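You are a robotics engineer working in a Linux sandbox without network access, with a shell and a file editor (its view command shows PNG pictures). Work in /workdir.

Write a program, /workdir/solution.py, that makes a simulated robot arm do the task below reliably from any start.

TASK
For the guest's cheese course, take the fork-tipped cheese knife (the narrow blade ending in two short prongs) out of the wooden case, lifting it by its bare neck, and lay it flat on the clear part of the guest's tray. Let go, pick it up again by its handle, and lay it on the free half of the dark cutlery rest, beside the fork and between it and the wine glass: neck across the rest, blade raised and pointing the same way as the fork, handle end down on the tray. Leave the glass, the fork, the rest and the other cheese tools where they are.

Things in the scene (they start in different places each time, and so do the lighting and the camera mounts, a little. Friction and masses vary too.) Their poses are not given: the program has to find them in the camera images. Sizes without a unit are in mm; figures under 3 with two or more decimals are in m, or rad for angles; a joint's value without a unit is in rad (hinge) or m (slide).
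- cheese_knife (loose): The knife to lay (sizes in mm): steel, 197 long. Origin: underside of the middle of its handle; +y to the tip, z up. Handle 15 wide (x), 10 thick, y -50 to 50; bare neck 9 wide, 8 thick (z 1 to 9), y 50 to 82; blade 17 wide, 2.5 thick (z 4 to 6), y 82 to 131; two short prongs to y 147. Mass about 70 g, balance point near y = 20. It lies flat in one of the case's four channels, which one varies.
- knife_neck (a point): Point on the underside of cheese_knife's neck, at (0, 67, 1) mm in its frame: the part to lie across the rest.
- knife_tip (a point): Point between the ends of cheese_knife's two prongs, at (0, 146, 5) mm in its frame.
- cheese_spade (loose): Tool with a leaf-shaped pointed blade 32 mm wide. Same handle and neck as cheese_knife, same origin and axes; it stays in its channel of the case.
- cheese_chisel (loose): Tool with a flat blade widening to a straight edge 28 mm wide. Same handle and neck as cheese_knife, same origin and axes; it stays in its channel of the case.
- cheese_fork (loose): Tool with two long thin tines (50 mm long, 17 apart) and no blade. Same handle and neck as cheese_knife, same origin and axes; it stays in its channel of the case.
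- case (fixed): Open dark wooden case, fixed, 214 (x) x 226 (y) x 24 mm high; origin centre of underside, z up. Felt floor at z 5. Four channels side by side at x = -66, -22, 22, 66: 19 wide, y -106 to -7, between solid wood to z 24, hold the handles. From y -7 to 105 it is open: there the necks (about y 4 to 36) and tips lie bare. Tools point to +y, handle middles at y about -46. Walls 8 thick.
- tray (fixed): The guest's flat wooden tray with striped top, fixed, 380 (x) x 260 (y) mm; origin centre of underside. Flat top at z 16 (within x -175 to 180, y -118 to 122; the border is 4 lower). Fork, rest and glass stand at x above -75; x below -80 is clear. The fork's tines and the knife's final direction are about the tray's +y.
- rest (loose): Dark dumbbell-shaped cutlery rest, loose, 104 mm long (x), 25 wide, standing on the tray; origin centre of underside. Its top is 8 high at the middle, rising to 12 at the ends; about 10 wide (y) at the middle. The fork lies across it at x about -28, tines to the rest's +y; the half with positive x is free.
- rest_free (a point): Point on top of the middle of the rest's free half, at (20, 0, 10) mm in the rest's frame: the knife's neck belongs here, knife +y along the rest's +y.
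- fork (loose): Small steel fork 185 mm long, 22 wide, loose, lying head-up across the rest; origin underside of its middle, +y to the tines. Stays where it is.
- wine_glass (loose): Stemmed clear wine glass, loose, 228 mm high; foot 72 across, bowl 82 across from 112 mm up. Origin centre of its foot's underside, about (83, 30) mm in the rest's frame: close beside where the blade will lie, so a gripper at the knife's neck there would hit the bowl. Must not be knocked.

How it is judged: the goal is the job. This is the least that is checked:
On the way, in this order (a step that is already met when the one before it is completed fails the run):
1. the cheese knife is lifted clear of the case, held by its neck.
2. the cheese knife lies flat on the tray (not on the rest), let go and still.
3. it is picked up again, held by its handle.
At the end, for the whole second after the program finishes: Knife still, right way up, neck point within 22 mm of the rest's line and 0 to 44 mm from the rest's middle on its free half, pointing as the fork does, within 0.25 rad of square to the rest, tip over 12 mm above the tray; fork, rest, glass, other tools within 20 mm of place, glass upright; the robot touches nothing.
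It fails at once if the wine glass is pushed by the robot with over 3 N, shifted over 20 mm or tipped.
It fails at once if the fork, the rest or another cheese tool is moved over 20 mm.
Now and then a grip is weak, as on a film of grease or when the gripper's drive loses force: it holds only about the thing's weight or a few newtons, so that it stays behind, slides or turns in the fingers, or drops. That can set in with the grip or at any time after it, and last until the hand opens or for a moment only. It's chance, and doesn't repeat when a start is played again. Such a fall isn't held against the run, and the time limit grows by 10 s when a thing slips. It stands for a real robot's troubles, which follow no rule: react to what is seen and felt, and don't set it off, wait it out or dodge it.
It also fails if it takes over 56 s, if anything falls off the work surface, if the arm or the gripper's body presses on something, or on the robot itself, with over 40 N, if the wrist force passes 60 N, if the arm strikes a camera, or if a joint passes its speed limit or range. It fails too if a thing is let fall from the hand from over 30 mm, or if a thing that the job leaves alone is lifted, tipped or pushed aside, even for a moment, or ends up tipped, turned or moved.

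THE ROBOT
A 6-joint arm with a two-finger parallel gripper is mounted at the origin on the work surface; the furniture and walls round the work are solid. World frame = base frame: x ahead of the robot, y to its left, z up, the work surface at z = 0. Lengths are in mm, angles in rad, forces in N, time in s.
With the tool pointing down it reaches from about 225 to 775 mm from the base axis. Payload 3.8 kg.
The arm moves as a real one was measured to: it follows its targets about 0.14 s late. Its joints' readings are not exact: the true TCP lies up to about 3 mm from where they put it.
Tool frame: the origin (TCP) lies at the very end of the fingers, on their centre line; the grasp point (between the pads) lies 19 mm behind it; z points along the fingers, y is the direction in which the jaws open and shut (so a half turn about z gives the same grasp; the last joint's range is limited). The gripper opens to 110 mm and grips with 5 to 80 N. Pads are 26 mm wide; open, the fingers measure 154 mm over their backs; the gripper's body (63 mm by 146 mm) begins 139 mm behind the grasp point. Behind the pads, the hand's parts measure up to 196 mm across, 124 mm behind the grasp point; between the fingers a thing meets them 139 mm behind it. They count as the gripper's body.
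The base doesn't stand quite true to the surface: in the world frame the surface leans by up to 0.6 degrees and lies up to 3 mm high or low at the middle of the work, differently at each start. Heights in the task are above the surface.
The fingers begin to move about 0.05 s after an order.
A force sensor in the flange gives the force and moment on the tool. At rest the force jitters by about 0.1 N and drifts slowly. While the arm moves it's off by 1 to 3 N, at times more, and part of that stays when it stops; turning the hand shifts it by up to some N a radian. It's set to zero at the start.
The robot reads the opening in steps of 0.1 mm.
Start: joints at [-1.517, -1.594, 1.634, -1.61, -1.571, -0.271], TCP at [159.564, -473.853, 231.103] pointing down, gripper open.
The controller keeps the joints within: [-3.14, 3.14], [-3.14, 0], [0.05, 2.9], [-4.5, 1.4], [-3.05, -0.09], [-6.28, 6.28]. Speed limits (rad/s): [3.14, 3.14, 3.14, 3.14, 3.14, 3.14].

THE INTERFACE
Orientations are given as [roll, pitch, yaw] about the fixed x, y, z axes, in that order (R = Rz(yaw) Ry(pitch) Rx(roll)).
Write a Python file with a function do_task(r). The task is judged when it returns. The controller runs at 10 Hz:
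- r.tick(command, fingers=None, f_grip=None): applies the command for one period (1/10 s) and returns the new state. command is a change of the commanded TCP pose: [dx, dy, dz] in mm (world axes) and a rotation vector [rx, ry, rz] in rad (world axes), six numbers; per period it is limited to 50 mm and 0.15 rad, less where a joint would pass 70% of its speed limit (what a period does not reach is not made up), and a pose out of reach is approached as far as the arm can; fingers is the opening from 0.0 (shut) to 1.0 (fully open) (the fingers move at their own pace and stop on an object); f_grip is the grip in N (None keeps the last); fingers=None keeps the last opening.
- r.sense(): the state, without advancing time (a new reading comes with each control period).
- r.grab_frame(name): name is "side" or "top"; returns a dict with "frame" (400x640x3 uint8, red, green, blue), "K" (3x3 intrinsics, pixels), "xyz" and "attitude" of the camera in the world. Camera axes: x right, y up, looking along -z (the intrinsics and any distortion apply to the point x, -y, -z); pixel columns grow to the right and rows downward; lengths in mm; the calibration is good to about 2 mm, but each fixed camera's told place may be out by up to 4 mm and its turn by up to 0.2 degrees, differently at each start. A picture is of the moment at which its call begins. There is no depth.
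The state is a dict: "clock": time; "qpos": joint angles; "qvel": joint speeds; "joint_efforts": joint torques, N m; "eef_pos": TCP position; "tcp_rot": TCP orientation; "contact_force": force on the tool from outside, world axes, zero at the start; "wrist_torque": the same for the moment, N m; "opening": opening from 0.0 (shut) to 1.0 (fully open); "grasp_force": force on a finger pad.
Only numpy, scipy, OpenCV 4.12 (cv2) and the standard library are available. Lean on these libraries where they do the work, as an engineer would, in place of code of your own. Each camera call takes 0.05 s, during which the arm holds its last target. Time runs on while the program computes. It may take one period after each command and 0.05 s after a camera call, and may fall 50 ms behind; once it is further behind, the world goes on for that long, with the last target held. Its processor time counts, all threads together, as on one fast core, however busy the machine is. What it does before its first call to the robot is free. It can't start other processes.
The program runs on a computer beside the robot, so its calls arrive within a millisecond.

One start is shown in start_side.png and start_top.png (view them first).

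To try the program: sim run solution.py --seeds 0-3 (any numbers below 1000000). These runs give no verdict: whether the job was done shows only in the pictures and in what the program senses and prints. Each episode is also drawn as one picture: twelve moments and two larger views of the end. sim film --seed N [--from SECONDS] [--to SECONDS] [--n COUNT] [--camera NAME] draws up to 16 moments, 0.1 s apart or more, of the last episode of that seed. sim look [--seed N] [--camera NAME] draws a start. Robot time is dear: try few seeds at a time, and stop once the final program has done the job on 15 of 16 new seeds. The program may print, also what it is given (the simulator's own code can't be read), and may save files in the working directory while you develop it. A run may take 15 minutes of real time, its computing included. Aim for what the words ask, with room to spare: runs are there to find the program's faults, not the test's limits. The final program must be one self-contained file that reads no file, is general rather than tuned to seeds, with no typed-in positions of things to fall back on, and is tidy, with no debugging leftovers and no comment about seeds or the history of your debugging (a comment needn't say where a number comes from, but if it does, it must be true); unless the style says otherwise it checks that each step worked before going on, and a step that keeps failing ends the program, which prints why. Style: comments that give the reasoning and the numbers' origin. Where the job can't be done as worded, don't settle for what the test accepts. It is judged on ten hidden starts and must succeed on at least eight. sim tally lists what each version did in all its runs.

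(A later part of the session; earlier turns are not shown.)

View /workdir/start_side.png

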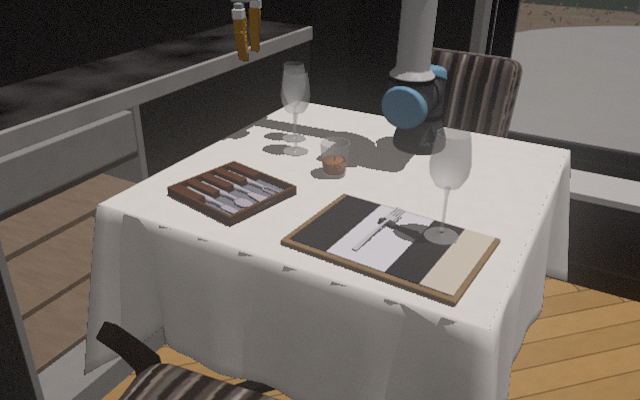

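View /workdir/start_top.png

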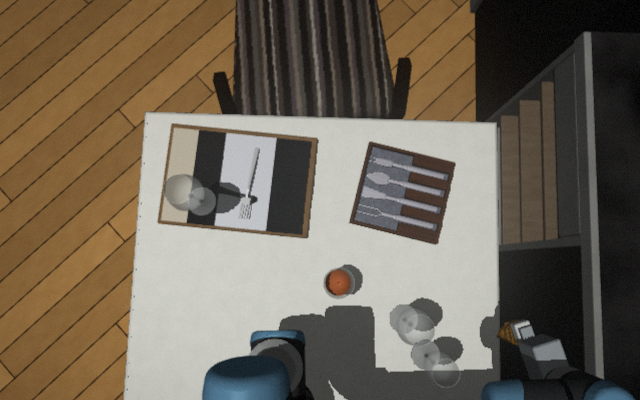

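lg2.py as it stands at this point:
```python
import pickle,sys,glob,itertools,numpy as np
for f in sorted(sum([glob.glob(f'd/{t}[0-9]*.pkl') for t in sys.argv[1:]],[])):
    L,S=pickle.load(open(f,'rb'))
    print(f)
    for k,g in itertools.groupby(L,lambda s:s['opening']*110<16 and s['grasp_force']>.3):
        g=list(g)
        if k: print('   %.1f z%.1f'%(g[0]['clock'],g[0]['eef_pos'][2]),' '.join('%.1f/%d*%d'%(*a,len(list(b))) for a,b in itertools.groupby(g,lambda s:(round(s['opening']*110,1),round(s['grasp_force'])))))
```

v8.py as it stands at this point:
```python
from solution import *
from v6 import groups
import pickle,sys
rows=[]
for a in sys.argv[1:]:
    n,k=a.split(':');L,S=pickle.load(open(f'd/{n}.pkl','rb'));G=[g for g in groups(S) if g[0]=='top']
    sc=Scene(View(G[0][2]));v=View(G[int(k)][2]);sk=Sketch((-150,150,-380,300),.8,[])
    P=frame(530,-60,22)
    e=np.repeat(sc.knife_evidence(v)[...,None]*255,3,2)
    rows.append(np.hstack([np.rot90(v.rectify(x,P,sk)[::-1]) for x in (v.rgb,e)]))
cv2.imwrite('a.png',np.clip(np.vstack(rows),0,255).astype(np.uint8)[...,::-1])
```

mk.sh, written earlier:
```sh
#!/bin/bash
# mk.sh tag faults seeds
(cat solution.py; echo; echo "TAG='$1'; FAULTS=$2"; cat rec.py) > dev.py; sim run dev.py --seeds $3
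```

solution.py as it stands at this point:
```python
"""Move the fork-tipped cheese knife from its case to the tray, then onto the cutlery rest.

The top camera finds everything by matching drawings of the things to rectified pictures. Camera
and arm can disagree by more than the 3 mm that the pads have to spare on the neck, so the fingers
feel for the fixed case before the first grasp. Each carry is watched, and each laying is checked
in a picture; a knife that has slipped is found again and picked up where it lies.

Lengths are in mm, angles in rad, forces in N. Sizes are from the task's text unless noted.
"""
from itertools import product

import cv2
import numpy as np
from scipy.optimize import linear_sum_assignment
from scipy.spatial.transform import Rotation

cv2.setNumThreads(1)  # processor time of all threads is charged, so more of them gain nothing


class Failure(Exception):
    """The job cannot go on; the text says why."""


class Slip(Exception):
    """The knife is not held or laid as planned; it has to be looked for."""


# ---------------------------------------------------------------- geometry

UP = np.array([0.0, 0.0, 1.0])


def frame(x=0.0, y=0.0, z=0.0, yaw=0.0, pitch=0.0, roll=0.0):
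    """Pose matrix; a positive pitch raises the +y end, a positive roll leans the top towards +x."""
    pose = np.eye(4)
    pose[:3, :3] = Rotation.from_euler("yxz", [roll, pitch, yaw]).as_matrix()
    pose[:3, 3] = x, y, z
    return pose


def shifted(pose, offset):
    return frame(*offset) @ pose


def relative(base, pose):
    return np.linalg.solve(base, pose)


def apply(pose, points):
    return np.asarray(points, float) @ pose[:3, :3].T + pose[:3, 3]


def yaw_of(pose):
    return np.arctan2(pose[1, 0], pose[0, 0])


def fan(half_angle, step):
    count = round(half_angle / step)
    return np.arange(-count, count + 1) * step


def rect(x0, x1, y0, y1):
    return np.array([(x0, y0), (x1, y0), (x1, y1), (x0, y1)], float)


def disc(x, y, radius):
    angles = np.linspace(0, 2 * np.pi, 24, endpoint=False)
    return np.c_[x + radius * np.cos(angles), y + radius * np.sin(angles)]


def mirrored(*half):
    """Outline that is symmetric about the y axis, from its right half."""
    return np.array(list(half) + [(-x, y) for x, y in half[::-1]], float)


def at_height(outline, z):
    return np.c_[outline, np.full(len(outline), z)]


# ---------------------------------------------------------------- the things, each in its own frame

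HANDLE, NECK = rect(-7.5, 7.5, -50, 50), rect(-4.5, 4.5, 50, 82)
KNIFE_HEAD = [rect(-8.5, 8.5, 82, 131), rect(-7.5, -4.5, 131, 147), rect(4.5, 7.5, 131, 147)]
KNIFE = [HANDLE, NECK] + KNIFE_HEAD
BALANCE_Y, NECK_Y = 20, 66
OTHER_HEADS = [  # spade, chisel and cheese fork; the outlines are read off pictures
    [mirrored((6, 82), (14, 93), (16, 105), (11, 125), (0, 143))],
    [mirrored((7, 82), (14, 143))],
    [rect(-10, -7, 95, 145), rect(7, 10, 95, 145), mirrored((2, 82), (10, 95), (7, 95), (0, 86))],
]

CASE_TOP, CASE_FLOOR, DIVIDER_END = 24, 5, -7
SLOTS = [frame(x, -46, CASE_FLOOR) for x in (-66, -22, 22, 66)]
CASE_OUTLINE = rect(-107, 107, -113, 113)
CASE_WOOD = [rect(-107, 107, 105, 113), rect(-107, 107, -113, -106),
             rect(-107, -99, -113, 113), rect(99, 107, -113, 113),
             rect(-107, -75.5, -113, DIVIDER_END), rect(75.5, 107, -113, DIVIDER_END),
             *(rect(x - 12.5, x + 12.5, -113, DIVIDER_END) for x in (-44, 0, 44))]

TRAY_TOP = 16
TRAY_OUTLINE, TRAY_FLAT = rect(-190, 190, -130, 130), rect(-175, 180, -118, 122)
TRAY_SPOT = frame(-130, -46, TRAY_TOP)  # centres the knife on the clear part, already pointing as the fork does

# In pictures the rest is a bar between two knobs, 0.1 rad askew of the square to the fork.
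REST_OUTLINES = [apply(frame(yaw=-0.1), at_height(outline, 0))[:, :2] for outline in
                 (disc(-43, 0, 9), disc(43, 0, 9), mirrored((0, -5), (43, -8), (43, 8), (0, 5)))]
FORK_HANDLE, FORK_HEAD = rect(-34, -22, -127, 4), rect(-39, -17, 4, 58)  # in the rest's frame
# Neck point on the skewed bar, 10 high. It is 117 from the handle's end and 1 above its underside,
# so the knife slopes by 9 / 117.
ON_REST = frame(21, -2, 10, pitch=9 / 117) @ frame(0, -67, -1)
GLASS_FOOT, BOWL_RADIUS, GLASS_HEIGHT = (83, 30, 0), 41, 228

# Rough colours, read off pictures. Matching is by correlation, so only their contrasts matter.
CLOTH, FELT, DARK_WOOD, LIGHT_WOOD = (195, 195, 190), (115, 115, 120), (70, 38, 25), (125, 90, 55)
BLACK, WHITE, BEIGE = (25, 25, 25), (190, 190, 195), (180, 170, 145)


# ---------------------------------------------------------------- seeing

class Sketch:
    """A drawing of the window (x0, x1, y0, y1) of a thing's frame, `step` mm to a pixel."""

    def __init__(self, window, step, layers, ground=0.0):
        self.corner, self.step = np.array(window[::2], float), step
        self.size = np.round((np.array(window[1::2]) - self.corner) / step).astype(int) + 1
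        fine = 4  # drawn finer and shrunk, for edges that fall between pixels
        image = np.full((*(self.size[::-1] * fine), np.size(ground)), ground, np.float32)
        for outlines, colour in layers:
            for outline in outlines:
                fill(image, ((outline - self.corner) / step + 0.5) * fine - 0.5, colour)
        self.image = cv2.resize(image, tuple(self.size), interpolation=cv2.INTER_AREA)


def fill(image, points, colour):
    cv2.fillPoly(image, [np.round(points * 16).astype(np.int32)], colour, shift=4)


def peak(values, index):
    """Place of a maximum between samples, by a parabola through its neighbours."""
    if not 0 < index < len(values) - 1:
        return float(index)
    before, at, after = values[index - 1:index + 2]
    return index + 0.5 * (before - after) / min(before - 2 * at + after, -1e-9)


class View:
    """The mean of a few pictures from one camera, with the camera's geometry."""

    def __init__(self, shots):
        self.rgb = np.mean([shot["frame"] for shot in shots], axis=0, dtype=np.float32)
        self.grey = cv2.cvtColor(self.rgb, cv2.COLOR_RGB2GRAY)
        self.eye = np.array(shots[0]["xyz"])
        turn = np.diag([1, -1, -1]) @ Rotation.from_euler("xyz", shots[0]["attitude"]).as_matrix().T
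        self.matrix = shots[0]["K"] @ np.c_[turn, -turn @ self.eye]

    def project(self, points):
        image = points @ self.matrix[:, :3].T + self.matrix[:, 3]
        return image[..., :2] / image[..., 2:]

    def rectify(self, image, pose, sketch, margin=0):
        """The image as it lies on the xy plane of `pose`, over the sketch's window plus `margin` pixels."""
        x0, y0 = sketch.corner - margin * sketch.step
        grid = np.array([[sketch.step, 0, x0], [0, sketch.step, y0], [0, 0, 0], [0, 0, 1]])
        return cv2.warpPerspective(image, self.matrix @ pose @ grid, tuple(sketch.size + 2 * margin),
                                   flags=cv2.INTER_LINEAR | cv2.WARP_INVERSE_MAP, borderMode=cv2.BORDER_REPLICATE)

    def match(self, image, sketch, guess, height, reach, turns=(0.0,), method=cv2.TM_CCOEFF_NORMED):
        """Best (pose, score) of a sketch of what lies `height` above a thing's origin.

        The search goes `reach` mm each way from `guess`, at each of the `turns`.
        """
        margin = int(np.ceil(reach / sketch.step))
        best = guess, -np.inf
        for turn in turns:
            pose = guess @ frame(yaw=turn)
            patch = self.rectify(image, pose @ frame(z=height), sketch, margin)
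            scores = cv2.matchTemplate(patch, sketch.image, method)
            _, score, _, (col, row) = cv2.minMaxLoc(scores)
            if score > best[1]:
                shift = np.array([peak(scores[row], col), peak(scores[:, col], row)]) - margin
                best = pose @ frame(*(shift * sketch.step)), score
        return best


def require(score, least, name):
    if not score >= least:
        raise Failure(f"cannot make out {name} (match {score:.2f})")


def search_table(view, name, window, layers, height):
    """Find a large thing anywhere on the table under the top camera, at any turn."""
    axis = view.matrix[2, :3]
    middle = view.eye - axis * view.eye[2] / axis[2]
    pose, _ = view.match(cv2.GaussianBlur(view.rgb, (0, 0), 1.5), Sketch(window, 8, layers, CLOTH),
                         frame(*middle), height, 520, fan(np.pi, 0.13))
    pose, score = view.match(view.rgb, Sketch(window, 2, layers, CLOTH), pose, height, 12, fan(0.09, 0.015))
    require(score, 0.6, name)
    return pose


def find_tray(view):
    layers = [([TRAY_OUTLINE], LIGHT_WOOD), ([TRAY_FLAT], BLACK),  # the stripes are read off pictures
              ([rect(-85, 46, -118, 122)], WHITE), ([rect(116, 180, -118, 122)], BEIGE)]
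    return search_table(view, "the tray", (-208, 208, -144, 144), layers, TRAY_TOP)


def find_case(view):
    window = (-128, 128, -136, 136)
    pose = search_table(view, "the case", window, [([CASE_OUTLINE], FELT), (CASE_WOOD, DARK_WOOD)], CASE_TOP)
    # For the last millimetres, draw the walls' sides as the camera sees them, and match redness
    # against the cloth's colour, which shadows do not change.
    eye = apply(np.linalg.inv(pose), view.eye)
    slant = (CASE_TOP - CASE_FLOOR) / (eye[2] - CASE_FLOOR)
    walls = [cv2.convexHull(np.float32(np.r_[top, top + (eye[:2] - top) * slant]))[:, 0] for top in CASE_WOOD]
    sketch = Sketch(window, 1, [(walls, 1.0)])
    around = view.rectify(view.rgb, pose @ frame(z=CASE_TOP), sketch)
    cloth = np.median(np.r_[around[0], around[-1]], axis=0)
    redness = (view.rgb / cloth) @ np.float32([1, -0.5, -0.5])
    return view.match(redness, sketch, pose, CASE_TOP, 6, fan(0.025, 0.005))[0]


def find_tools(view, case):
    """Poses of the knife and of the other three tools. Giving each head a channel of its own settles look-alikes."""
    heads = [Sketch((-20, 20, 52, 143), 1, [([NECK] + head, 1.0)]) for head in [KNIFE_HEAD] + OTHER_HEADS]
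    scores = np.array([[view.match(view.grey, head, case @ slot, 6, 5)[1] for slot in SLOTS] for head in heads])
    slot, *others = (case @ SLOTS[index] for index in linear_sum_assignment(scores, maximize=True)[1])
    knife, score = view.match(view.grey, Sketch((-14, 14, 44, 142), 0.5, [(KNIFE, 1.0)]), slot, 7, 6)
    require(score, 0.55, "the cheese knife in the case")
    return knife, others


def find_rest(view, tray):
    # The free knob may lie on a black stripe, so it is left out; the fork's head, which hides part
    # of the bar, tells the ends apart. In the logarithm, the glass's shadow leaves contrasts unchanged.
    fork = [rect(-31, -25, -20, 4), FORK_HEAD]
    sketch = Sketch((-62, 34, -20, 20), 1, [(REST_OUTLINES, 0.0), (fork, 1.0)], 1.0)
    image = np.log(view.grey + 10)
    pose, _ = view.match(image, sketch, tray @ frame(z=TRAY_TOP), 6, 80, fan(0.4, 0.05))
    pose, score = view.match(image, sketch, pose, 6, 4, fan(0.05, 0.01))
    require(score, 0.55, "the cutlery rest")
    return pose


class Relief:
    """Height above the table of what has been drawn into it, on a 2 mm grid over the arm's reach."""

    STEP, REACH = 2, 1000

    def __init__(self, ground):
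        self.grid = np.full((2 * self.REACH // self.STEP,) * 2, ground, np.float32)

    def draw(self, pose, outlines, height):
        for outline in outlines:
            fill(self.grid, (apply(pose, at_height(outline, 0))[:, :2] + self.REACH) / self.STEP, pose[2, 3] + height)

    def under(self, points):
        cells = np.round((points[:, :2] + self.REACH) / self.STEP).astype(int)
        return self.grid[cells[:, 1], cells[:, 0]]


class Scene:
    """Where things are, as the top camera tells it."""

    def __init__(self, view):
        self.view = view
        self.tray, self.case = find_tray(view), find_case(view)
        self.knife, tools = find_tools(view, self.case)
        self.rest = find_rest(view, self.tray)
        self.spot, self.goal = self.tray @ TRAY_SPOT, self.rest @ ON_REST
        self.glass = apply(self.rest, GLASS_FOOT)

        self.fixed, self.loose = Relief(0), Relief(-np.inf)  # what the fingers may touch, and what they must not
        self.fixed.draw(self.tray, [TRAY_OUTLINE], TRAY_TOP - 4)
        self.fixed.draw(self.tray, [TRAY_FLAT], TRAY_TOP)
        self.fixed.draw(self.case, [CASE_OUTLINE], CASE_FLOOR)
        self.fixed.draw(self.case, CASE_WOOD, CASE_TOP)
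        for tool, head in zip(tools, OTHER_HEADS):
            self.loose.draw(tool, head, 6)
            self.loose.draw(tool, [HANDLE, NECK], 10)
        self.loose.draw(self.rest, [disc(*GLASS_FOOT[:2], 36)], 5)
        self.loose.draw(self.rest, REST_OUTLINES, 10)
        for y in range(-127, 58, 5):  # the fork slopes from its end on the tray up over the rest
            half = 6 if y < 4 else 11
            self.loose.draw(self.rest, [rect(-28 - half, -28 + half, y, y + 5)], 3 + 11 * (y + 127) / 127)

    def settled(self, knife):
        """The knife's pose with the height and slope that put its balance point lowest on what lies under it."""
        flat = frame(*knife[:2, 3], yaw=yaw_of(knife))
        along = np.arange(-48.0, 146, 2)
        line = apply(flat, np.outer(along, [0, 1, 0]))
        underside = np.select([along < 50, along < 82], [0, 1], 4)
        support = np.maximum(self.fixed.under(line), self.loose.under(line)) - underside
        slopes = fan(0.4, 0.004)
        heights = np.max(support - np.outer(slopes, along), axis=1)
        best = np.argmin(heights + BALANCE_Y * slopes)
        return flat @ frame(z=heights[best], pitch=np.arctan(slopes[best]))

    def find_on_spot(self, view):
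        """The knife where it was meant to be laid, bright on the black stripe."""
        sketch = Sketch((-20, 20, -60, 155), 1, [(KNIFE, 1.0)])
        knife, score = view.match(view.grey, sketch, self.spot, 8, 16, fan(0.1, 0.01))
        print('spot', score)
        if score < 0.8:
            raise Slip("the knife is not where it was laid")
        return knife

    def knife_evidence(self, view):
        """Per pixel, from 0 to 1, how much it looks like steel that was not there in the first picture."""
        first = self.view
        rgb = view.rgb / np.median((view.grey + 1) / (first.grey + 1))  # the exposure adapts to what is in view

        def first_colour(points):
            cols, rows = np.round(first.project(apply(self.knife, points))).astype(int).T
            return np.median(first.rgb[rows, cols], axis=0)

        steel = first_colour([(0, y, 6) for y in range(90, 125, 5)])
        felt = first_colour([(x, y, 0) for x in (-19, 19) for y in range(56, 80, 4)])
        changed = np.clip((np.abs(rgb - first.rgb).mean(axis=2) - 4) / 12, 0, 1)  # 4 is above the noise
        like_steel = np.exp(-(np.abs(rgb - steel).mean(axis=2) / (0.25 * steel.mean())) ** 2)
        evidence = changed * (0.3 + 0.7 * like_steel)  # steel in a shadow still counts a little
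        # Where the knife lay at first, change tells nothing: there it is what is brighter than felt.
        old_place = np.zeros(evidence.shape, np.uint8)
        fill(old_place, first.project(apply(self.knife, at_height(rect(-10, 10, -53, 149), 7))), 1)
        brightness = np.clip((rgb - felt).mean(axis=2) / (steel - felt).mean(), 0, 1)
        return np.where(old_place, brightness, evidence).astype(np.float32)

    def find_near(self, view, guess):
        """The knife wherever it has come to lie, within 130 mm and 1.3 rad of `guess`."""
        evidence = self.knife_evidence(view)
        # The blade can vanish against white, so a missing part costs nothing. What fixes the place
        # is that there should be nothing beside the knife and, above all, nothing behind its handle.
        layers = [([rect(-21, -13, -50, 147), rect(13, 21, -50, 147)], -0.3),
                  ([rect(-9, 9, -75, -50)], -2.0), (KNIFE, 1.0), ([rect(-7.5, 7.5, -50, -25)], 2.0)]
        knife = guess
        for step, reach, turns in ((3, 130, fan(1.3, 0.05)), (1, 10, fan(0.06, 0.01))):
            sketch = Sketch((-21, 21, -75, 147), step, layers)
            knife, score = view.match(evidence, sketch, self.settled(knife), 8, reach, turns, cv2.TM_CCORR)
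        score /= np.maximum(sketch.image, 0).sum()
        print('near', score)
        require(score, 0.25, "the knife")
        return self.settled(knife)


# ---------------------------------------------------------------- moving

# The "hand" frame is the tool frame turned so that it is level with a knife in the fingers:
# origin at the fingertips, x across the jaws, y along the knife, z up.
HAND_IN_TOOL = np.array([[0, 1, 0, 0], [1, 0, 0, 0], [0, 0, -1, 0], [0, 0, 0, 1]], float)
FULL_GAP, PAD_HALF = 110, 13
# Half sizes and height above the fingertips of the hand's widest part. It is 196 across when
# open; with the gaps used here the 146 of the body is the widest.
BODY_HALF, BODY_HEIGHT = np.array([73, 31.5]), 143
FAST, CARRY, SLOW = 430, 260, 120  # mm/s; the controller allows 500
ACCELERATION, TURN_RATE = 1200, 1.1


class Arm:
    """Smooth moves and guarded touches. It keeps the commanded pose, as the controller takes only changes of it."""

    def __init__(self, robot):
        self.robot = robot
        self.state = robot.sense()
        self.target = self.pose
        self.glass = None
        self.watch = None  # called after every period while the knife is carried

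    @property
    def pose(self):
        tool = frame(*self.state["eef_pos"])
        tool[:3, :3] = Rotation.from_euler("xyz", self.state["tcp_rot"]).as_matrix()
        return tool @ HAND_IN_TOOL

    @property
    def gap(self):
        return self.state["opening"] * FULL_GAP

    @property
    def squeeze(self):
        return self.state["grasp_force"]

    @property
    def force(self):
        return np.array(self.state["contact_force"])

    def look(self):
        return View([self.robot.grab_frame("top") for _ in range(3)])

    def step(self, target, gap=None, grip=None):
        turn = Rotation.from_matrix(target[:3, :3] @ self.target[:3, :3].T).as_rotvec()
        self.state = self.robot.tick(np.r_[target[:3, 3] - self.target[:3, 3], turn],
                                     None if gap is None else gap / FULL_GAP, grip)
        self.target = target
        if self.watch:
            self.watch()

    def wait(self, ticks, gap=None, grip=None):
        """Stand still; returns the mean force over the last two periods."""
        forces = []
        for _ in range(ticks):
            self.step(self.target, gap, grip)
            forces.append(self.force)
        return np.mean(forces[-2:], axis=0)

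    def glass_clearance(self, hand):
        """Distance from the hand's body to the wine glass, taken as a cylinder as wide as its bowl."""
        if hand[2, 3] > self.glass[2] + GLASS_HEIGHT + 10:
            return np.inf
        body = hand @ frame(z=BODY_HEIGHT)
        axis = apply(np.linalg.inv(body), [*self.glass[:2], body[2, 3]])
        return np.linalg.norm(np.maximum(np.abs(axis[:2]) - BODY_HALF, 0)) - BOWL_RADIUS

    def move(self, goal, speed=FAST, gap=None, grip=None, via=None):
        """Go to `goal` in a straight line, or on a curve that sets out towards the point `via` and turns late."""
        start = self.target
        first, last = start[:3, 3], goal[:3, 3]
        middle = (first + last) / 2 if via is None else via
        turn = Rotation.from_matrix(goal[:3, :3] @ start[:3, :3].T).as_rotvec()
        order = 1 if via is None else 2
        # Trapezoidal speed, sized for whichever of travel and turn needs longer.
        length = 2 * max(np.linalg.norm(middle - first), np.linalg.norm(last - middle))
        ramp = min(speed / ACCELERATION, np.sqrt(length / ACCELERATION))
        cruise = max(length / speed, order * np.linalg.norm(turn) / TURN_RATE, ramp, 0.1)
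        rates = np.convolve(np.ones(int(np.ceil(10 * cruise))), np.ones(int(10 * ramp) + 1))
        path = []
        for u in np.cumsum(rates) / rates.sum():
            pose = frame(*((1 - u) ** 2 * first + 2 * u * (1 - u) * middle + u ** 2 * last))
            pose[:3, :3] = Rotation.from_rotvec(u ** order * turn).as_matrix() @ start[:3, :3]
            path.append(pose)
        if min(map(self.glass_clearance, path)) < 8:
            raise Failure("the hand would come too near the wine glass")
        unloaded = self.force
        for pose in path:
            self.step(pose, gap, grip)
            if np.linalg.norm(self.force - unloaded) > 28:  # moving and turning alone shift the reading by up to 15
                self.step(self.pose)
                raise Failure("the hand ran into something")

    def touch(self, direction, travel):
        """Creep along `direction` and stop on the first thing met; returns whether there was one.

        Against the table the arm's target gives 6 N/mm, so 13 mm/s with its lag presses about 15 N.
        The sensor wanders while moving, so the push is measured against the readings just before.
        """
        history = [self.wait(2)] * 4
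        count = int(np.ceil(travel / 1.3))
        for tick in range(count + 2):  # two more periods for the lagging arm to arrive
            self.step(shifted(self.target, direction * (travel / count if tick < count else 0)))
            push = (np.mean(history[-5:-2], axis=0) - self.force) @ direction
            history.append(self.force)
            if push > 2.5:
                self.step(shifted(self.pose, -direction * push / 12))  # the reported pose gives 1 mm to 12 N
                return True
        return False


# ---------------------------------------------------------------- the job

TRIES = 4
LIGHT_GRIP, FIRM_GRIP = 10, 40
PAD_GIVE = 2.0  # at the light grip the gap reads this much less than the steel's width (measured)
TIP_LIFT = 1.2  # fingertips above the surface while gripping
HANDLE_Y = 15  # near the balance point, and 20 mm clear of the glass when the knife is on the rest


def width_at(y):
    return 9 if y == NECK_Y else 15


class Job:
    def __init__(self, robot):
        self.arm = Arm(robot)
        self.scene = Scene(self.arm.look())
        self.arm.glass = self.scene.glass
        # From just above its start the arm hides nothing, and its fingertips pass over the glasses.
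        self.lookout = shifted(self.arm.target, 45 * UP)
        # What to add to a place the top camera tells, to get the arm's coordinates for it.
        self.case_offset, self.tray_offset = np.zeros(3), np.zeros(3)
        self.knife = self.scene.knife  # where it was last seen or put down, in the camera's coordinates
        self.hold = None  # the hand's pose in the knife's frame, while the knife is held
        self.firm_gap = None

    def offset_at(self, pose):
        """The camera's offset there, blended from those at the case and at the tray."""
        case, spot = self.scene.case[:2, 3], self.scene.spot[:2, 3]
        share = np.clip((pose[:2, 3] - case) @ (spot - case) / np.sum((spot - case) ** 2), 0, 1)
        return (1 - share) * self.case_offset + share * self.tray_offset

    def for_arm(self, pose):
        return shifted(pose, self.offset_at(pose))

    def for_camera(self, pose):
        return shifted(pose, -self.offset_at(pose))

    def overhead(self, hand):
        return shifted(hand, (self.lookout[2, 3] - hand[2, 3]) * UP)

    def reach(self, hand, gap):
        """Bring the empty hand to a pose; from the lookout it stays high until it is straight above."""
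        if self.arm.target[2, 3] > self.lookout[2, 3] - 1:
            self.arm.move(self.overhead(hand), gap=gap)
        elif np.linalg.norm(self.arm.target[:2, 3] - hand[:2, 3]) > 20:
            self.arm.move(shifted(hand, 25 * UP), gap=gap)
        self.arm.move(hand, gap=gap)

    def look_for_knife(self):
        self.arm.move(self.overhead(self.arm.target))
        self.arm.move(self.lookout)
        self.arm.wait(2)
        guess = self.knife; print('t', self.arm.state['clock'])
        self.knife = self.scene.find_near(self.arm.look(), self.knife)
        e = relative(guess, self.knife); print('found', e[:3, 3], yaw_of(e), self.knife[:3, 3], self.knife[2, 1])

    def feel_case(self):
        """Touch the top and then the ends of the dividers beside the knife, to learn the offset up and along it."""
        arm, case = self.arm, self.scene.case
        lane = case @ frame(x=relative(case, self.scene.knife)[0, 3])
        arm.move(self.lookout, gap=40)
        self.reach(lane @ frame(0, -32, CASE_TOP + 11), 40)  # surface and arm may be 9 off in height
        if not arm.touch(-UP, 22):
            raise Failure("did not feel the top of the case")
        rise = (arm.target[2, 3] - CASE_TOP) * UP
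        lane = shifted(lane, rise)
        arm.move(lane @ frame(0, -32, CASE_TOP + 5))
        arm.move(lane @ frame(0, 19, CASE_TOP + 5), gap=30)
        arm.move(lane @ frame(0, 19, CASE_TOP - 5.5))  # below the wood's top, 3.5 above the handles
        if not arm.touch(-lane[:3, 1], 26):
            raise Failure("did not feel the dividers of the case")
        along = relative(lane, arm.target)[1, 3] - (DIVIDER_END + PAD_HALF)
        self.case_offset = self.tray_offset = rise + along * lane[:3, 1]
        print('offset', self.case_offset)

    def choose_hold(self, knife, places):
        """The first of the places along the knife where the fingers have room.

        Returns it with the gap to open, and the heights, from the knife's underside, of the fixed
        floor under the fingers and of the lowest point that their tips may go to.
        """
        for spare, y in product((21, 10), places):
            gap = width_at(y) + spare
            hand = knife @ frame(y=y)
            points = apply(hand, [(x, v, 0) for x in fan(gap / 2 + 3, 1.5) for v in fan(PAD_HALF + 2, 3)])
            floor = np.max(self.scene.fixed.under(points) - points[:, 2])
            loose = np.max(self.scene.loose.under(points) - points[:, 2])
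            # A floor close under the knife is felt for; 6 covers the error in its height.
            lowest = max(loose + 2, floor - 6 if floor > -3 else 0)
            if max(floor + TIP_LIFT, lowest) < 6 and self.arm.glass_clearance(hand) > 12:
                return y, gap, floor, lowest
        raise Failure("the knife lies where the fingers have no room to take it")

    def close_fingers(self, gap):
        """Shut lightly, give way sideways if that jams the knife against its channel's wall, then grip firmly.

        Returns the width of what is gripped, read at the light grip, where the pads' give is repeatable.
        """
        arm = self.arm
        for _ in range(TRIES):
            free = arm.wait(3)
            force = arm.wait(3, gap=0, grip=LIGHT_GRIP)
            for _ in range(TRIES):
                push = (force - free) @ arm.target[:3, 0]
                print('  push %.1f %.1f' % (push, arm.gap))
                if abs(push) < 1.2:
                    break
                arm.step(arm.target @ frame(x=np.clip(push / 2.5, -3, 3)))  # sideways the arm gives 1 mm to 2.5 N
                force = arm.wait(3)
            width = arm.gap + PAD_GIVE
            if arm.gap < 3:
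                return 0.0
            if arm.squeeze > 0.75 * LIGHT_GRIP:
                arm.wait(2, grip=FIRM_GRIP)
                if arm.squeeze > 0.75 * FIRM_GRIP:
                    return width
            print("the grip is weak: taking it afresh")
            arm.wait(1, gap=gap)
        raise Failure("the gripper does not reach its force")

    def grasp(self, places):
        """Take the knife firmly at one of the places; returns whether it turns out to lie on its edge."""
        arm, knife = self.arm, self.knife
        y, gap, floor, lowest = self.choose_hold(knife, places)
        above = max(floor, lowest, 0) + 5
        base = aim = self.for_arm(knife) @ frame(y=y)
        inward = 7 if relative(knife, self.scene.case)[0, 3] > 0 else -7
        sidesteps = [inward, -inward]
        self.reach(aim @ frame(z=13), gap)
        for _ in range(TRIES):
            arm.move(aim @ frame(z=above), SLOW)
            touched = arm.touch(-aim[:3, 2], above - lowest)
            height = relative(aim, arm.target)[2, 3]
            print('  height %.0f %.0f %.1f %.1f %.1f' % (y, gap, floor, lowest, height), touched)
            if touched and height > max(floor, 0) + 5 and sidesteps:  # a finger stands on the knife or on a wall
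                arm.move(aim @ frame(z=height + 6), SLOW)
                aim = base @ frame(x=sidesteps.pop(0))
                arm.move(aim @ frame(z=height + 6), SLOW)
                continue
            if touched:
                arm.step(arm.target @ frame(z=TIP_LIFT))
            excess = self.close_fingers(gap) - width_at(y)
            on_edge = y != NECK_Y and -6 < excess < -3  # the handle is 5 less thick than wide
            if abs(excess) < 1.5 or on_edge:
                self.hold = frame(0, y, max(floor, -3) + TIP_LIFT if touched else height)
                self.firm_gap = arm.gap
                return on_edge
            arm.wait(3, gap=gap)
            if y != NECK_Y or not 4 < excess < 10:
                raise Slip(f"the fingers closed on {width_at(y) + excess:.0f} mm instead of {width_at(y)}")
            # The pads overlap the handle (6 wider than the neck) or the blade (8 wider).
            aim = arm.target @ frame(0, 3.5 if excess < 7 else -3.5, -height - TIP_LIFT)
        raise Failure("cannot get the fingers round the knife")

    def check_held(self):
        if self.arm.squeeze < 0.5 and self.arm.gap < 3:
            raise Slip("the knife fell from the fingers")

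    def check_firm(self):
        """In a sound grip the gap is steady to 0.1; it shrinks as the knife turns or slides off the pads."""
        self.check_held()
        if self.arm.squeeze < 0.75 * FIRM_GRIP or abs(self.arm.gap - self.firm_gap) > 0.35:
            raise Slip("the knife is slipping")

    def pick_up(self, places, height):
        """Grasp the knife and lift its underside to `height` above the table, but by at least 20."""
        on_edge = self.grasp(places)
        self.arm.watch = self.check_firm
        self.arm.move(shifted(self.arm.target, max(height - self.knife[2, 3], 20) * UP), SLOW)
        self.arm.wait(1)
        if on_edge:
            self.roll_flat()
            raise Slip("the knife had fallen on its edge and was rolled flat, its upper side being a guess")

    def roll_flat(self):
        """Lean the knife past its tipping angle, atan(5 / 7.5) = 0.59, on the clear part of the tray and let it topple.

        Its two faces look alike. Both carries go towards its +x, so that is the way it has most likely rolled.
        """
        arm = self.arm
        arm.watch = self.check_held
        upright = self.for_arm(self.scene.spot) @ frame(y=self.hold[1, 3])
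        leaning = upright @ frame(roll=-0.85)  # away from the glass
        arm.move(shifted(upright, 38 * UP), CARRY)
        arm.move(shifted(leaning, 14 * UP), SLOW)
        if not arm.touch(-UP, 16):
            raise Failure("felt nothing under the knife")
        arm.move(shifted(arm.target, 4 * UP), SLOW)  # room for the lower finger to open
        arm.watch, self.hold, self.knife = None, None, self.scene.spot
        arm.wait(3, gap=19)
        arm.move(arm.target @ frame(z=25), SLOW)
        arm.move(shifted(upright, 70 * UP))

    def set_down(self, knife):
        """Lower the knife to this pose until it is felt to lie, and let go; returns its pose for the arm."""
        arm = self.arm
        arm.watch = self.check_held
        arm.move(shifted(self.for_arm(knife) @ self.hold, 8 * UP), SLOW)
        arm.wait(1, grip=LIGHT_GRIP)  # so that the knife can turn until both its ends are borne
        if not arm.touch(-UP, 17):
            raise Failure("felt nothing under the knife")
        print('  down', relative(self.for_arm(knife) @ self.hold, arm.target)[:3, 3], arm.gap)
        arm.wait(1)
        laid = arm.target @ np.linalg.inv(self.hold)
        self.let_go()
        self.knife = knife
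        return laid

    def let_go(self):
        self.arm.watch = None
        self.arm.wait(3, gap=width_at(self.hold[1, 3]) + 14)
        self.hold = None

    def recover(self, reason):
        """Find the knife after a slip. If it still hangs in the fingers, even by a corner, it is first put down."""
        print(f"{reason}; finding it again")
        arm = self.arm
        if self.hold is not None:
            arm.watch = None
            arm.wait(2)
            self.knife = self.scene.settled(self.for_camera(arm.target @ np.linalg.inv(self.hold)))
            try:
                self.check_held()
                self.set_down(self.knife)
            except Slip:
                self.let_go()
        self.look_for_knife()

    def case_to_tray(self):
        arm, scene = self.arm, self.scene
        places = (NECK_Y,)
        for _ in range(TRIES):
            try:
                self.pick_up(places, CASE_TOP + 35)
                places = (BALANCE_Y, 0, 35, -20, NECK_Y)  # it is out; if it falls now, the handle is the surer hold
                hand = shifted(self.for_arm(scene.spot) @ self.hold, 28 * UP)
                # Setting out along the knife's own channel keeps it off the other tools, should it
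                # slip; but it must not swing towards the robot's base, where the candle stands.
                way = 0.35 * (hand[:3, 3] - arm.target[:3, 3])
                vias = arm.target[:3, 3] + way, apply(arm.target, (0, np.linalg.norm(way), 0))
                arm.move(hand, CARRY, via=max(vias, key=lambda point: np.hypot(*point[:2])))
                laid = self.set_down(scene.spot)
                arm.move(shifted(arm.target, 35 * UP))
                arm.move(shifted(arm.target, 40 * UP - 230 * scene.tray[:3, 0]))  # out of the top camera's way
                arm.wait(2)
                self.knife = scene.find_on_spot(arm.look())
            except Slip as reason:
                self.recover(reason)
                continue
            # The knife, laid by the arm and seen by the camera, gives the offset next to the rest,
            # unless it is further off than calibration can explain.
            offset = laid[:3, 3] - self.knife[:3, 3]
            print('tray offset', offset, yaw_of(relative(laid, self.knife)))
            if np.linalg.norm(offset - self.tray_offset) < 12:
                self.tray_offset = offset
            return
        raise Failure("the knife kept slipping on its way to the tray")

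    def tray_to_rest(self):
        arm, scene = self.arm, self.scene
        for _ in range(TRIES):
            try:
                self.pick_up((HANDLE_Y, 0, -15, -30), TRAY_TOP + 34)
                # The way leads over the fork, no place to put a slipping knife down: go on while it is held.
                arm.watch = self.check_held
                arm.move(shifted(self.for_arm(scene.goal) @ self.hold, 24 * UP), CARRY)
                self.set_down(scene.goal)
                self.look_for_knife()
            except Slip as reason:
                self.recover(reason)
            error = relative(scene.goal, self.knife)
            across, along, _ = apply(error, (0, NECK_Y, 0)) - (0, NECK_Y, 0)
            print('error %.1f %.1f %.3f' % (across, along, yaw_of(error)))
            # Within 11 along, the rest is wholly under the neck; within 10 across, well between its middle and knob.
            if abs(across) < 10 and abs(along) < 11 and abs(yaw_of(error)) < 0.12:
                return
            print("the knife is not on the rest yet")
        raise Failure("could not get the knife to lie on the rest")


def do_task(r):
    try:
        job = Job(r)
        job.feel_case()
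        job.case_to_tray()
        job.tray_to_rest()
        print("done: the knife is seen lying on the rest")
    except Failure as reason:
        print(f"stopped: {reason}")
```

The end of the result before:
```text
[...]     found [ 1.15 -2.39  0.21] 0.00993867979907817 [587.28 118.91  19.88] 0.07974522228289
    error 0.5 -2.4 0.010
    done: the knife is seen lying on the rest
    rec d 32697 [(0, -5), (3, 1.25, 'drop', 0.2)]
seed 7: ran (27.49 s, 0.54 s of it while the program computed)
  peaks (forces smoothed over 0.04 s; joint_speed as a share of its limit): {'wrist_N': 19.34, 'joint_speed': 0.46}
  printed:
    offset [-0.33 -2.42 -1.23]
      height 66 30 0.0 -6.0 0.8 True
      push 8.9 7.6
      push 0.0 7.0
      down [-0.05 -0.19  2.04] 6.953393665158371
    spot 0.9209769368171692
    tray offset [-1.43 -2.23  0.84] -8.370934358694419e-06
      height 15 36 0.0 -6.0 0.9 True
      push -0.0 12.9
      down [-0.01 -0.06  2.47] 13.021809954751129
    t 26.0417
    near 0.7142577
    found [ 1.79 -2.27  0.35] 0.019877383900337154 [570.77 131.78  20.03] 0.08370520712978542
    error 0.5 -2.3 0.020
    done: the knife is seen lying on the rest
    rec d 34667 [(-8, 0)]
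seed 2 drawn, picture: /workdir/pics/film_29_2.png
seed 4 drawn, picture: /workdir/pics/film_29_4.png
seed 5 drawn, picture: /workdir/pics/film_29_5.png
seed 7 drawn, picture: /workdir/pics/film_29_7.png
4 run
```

```bash
cd /workdir; sim tally; sim film --seed 5 --from 29.5 --to 37.5 --n 16; python3 lg2.py d; python3 v8.py d36084:2 d36084:3 d32697:2 d32697:3
```

View /workdir/a.png

View /workdir/pics/film_29_5.png

```text
version 1, probe.py: 8 runs, on seeds 0-7; peak wrist force 0 N, highest fall 0 mm, largest shift of a thing to be left alone 0 mm
version 2, exp1.py: 1 runs, on seeds 0; peak wrist force 15 N, highest fall 0 mm, largest shift of a thing to be left alone 0 mm
version 3, dev.py: 4 runs, on seeds 0-3; peak wrist force 21 N, highest fall 0 mm, largest shift of a thing to be left alone 0 mm
version 4, dev.py: 4 runs, on seeds 4-7; peak wrist force 18 N, highest fall 534 mm, largest shift of a thing to be left alone 0 mm
version 5, dev.py: 4 runs, on seeds 0-3; peak wrist force 18 N, highest fall 24 mm, largest shift of a thing to be left alone 0 mm
version 6, dev.py: 4 runs, on seeds 1-4; peak wrist force 18 N, highest fall 16 mm, largest shift of a thing to be left alone 1 mm
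version 7, dev.py: 4 runs, on seeds 2,4-5,7; peak wrist force 19 N, highest fall 15 mm, largest shift of a thing to be left alone 9 mm
The program as it stands hasn't run.
picture: /workdir/pics/part_1_5.png
d/d32697.pkl
   8.9 z3.7 11.8/10*2 8.1/40*2
   11.1 z3.6 7.0/10*2 6.2/40*46 7.0/10*10 7.0/11*1 7.0/10*1
   21.7 z16.5 12.9/10*2 12.3/40*13
   31.5 z25.3 8.1/10*2 7.3/40*33
   43.8 z16.4 13.0/10*2 12.3/40*18 12.9/10*9 13.0/10*3
d/d33325.pkl
   9.0 z3.7 7.5/10*3 7.2/10*1 7.1/10*2 6.2/40*48 7.0/10*10 7.0/11*1 7.0/10*1
   20.1 z17.1 12.9/10*2 12.3/40*10
   30.0 z17.3 13.0/10*2 12.3/40*16 12.9/10*8 13.0/10*4
d/d34667.pkl
   8.6 z6.1 7.6/10*3 7.2/10*1 7.0/10*2 6.2/40*46 7.0/10*10 7.0/11*1 7.0/10*1
   19.5 z19.0 12.9/10*2 12.3/40*18 12.9/10*9 13.0/10*3
d/d36084.pkl
   8.4 z9.4 7.2/10*3 7.1/10*3 6.2/40*47 7.0/10*12 7.0/11*1 7.0/13*1 7.0/10*1
   19.7 z19.4 12.9/10*2 13.5/7*1 13.7/6*1
   20.6 z19.4 12.9/10*2 9.9/40*15 14.9/1*1
   22.9 z32.0 9.5/0*1
   30.7 z28.6 11.4/10*2 1.6/10*1 0.5/10*1 9.6/4*1
   31.6 z29.3 4.0/6*1 0.6/6*1 0.5/6*8 9.5/3*1
   40.9 z18.8 13.1/10*2 10.4/40*14 13.1/10*14
```

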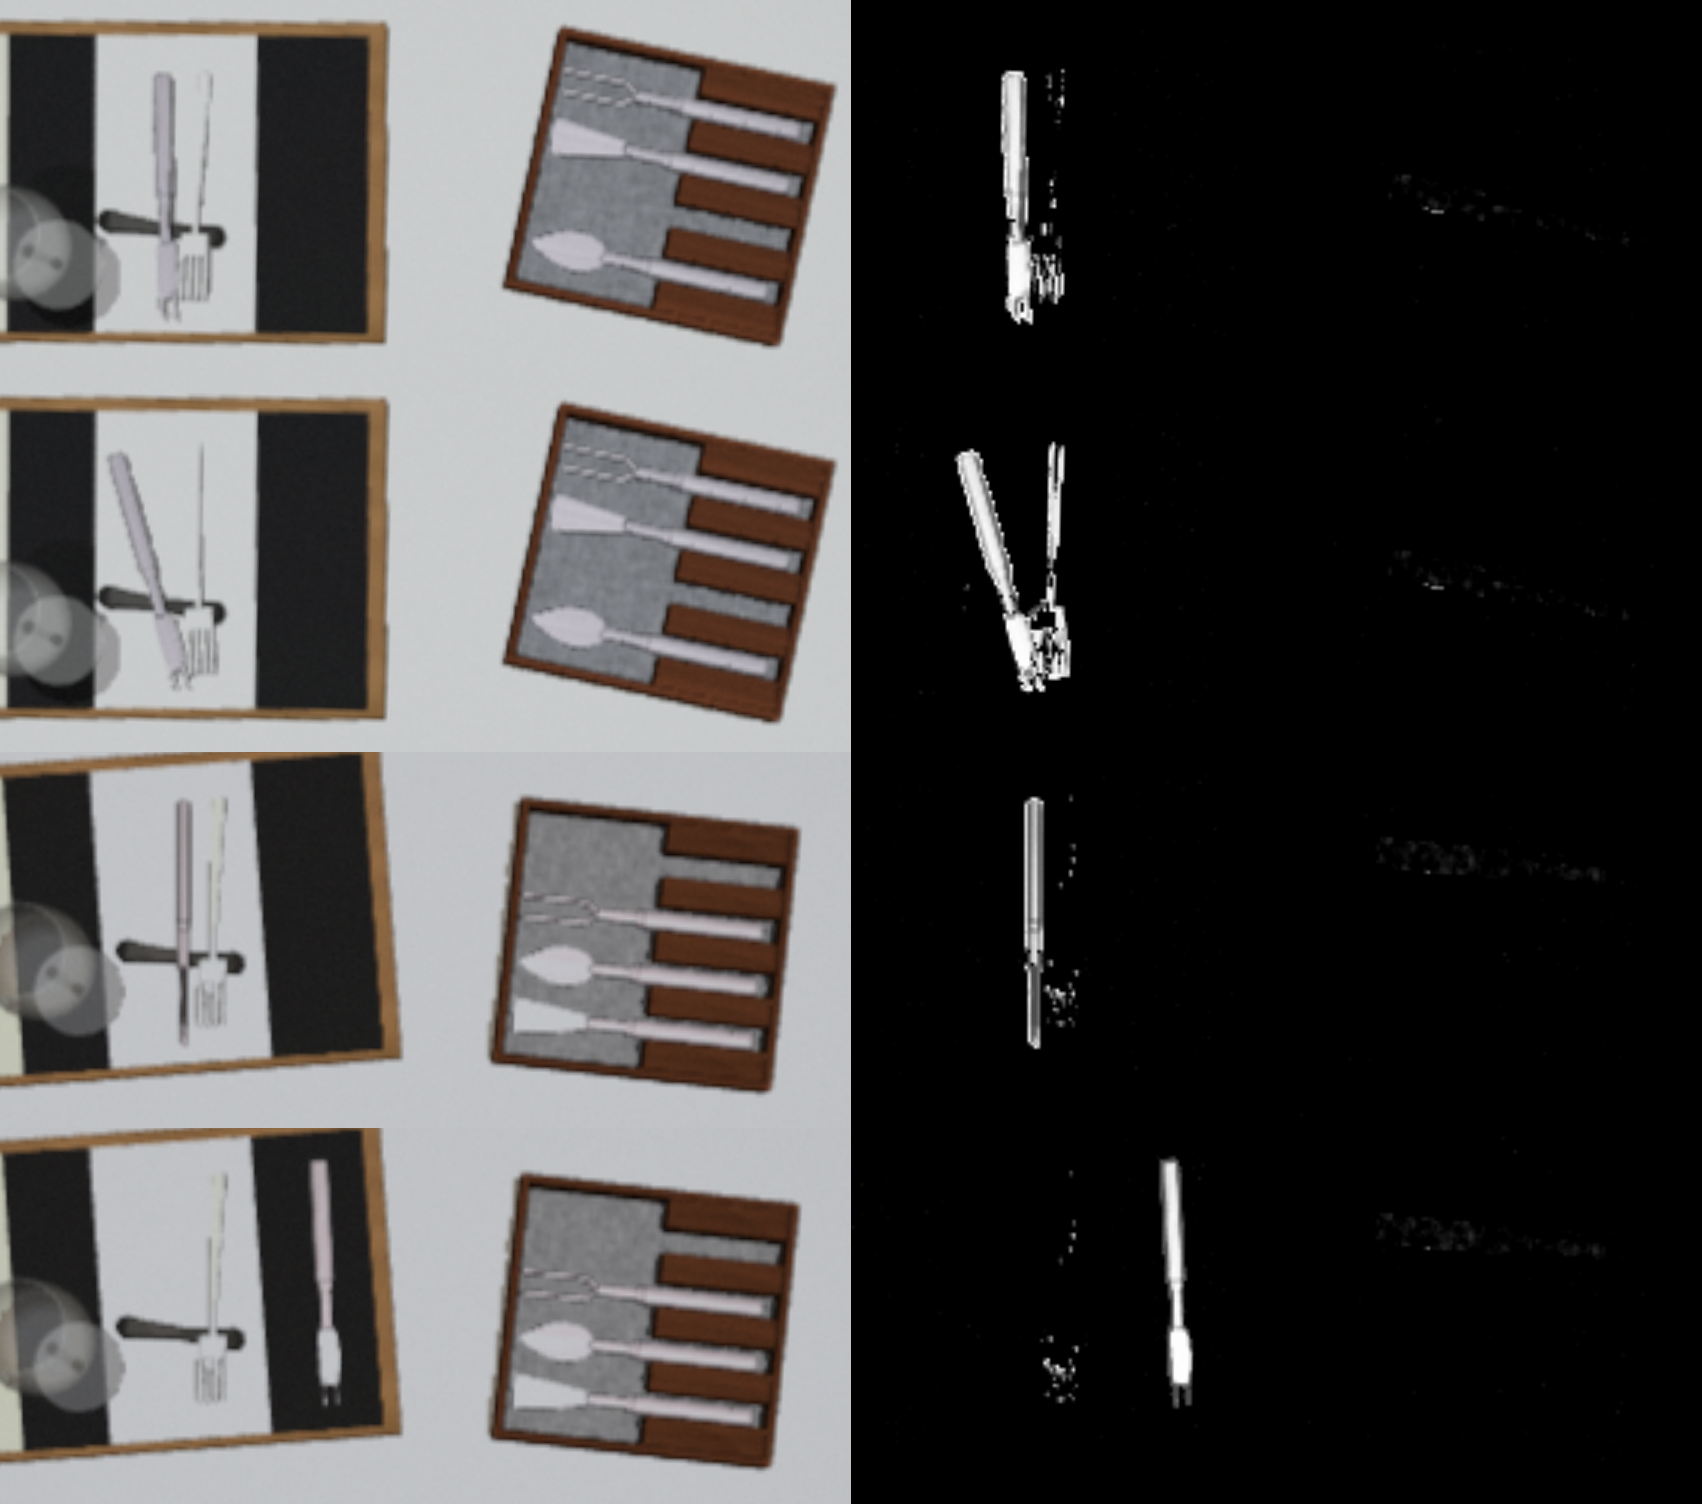

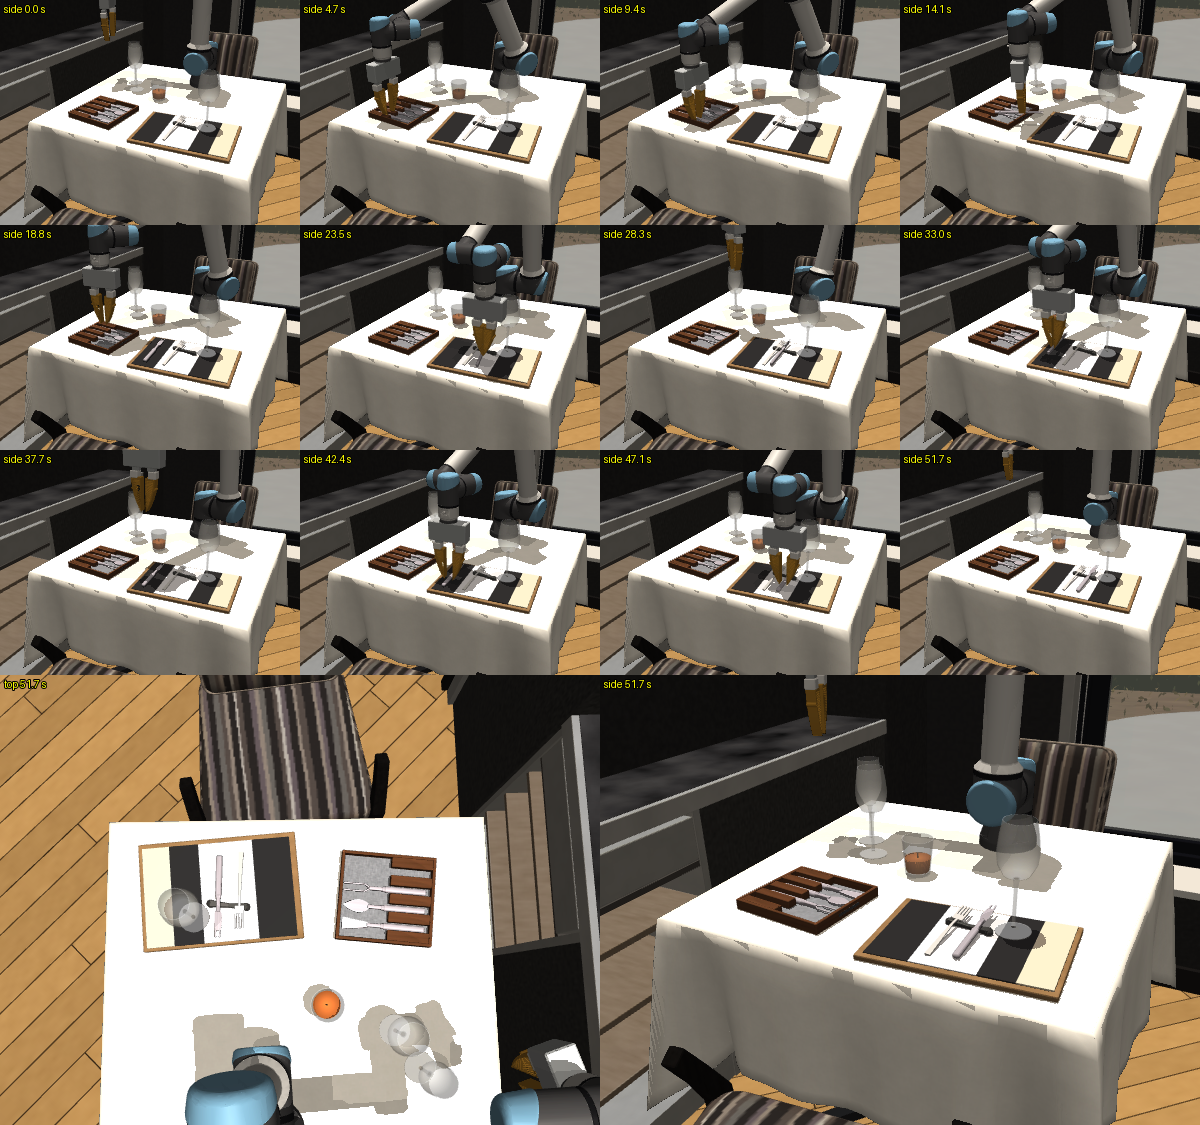

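```bash
cd /workdir; python3 - <<'E'
import re
s=open('solution.py').read()
def cut(a,b,new):
    global s
    i=s.index(a); j=s.index(b,i) if b else len(s)
    s=s[:i]+new+s[j:]
def rep(a,b):
    global s
    assert s.count(a)==1,a
    s=s.replace(a,b)
cut("    def choose_hold","    def close_fingers",'''    def choose_hold(self, places):
        """The first of the places along the knife where the fingers have room.

        Returns it with the gap to open, and the heights, from the knife's underside, of the fixed
        floor under the fingers and of the lowest point that their tips may go to. A shallow pinch
        flicks the knife away, so a narrow gap is tried before a higher grip is.
        """
        for highest, spare, y in product((2, 4), (21, 10), places):
            gap = width_at(y) + spare
            hand = self.knife @ frame(y=y)
            points = apply(hand, [(x, v, 0) for x in fan(gap / 2 + 3, 1.5) for v in fan(PAD_HALF + 2, 3)])
            floor = np.max(self.scene.fixed.under(points) - points[:, 2])
            loose = np.max(self.scene.loose.under(points) - points[:, 2])
            # A floor close under the knife is felt for; 6 covers the error in its height.
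            lowest = max(loose + 2, floor - 6 if floor > -3 else 0)
            if max(floor + TIP_LIFT, lowest) < highest and self.arm.glass_clearance(hand) > 12:
                return y, gap, floor, lowest
        raise Failure("the knife lies where the fingers have no room to take it")

''')
cut("    def grasp(","    def check_held",'''    def grasp(self, places):
        """Take the knife firmly at one of the places; returns whether it turns out to lie on its edge."""
        arm = self.arm
        y, gap, floor, lowest = self.choose_hold(places)
        above = max(floor, lowest, 0) + 5
        aim = self.for_arm(self.knife) @ frame(y=y)
        inward = 7 if relative(self.knife, self.scene.case)[0, 3] > 0 else -7
        sidesteps = [inward, -2 * inward]  # first away from the case's nearer wall
        slides = [3.5, -7, 10.5]  # along the neck, which is 6 longer than the pads are wide
        self.reach(aim @ frame(z=13), gap)
        while True:
            arm.move(aim @ frame(z=above), SLOW)
            touched = arm.touch(-aim[:3, 2], above - lowest)
            height = relative(aim, arm.target)[2, 3]
            if touched and height > max(floor, 0) + 5:  # a finger stands on the knife or on a wall
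                if not sidesteps:
                    raise Failure("cannot get the fingers down beside the knife")
                arm.move(aim @ frame(z=height + 6), SLOW)
                aim = aim @ frame(x=sidesteps.pop(0))
                arm.move(aim @ frame(z=height + 6), SLOW)
                continue
            if touched:
                arm.step(arm.target @ frame(z=TIP_LIFT))
            excess = self.close_fingers(gap) - width_at(y)
            on_edge = y != NECK_Y and -6 < excess < -3  # the handle is 5 less thick than wide
            if abs(excess) < 1.5 or on_edge:
                self.hold = frame(0, y, max(floor, -3) + TIP_LIFT if touched else height)
                self.firm_gap = arm.gap
                return on_edge
            arm.wait(3, gap=gap)
            if y != NECK_Y or not 0 < excess < 10 or not slides:
                raise Slip(f"the fingers closed on {width_at(y) + excess:.0f} mm instead of {width_at(y)}")
            # Too wide for the neck: the pads overlap the handle or the blade.
            aim = aim @ frame(relative(aim, arm.target)[0, 3], slides.pop(0))

''')
cut("    def tray_to_rest","",'''    def tray_to_rest(self):
        arm, scene = self.arm, self.scene
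        for _ in range(TRIES):
            try:
                self.pick_up((HANDLE_Y, 0, -15, -30), TRAY_TOP + 34)
                # The way leads over the fork, no place to put a slipping knife down: go on while it is held.
                arm.watch = self.check_held
                arm.move(shifted(self.for_arm(scene.goal) @ self.hold, 24 * UP), CARRY)
                self.set_down(scene.goal)
            except Slip as reason:
                self.recover(reason)  # even if it fell in the right place it may be on its edge, so it is laid again
                continue
            self.look_for_knife()
            error = relative(scene.goal, self.knife)
            across, along, _ = apply(error, (0, NECK_Y, 0)) - (0, NECK_Y, 0)
            print(f"the neck is seen {across:.0f} mm across and {along:.0f} mm along from its place on the rest, "
                  f"turned by {yaw_of(error):.2f} rad")
            # Within 11 along, the rest is wholly under the neck; within 10 across, the neck is well
            # between the rest's middle and its knob.
            if abs(across) < 10 and abs(along) < 11 and abs(yaw_of(error)) < 0.12:
                return
        raise Failure("could not get the knife to lie on the rest")


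def do_task(r):
    try:
        job = Job(r)
        job.feel_case()
        job.case_to_tray()
        job.tray_to_rest()
        print("done")
    except Failure as reason:
        print(f"stopped: {reason}")
''')
rep("        guess = self.knife; print('t', self.arm.state['clock'])\n","")
s=re.sub(r"\n *(e = relative\(guess, self.knife\); )?print\('[^\n]*","",s)
open('solution.py','w').write(s)
r=open('rec.py').read()
r=r.replace("def do_task(r):","""_cf=Job.close_fingers
def _cf2(j,g):
    w=_cf(j,g); print('  t %.1f gap %d width %.1f'%(j.arm.state['clock'],g,w)); return w
Job.close_fingers=_cf2
def do_task(r):""")
open('rec.py','w').write(r)
E
grep -n "print" solution.py; ./mk.sh e "{36084:[(0,8),(3,1.3,'drop',.2)],32697:[(11,0),(2,1.35,'drop',.2)],34519:[(1,.45,.6,9),(3,1.7,'drop',.2)],34667:[(-11,0),(1,2.9,'drop',.2)]}" 4-7; sim tally | tail -2
```

```text
568:            print("the grip is weak: taking it afresh")
667:        print(f"{reason}; finding it again")
724:            print(f"the neck is seen {across:.0f} mm across and {along:.0f} mm along from its place on the rest, "
739:        print("done")
741:        print(f"stopped: {reason}")
seed 4: ran (27.64 s, 0.49 s of it while the program computed)
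  peaks (forces smoothed over 0.04 s; joint_speed as a share of its limit): {'wrist_N': 17.19, 'joint_speed': 0.45}
  printed:
      t 8.9 gap 30 width 9.5
      t 19.9 gap 36 width 15.0
    the neck is seen -1 mm across and -2 mm along from its place on the rest, turned by 0.01 rad
    done
    rec e 36084 [(0, 8), (3, 1.3, 'drop', 0.2)]
seed 5: ran (38.09 s, 0.49 s of it while the program computed)
  peaks (forces smoothed over 0.04 s; joint_speed as a share of its limit): {'wrist_N': 20.32, 'joint_speed': 0.38}
  printed:
      t 10.4 gap 30 width 9.1
      t 21.0 gap 36 width 15.0
    the knife fell from the fingers; finding it again
      t 30.9 gap 25 width 15.1
    the neck is seen 1 mm across and -0 mm along from its place on the rest, turned by 0.01 rad
    done
    rec e 32697 [(11, 0), (2, 1.35, 'drop', 0.2)]
seed 6: ran (36.29 s, 0.49 s of it while the program computed)
  peaks (forces smoothed over 0.04 s; joint_speed as a share of its limit): {'wrist_N': 16.26, 'joint_speed': 0.41}
  printed:
      t 8.9 gap 30 width 9.0
    the knife is slipping; finding it again
      t 18.6 gap 30 width 9.1
      t 29.1 gap 36 width 14.9
    the neck is seen -1 mm across and -2 mm along from its place on the rest, turned by 0.03 rad
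    done
    rec e 34519 [(1, 0.45, 0.6, 9), (3, 1.7, 'drop', 0.2)]
seed 7: ran (37.29 s, 0.49 s of it while the program computed)
  peaks (forces smoothed over 0.04 s; joint_speed as a share of its limit): {'wrist_N': 20.64, 'joint_speed': 0.46}
  printed:
    the grip is weak: taking it afresh
      t 10.1 gap 30 width 8.3
    the knife is slipping; finding it again
      t 20.7 gap 36 width 15.3
      t 29.7 gap 36 width 15.0
    the neck is seen 0 mm across and -2 mm along from its place on the rest, turned by 0.02 rad
    done
    rec e 34667 [(-11, 0), (1, 2.9, 'drop', 0.2)]
seed 4 drawn, picture: /workdir/pics/film_33_4.png
seed 5 drawn, picture: /workdir/pics/film_33_5.png
seed 6 drawn, picture: /workdir/pics/film_33_6.png
seed 7 drawn, picture: /workdir/pics/film_33_7.png
4 run
version 8, dev.py: 4 runs, on seeds 4-7; peak wrist force 21 N, highest fall 8 mm, largest shift of a thing to be left alone 0 mm
The program as it stands hasn't run.
```

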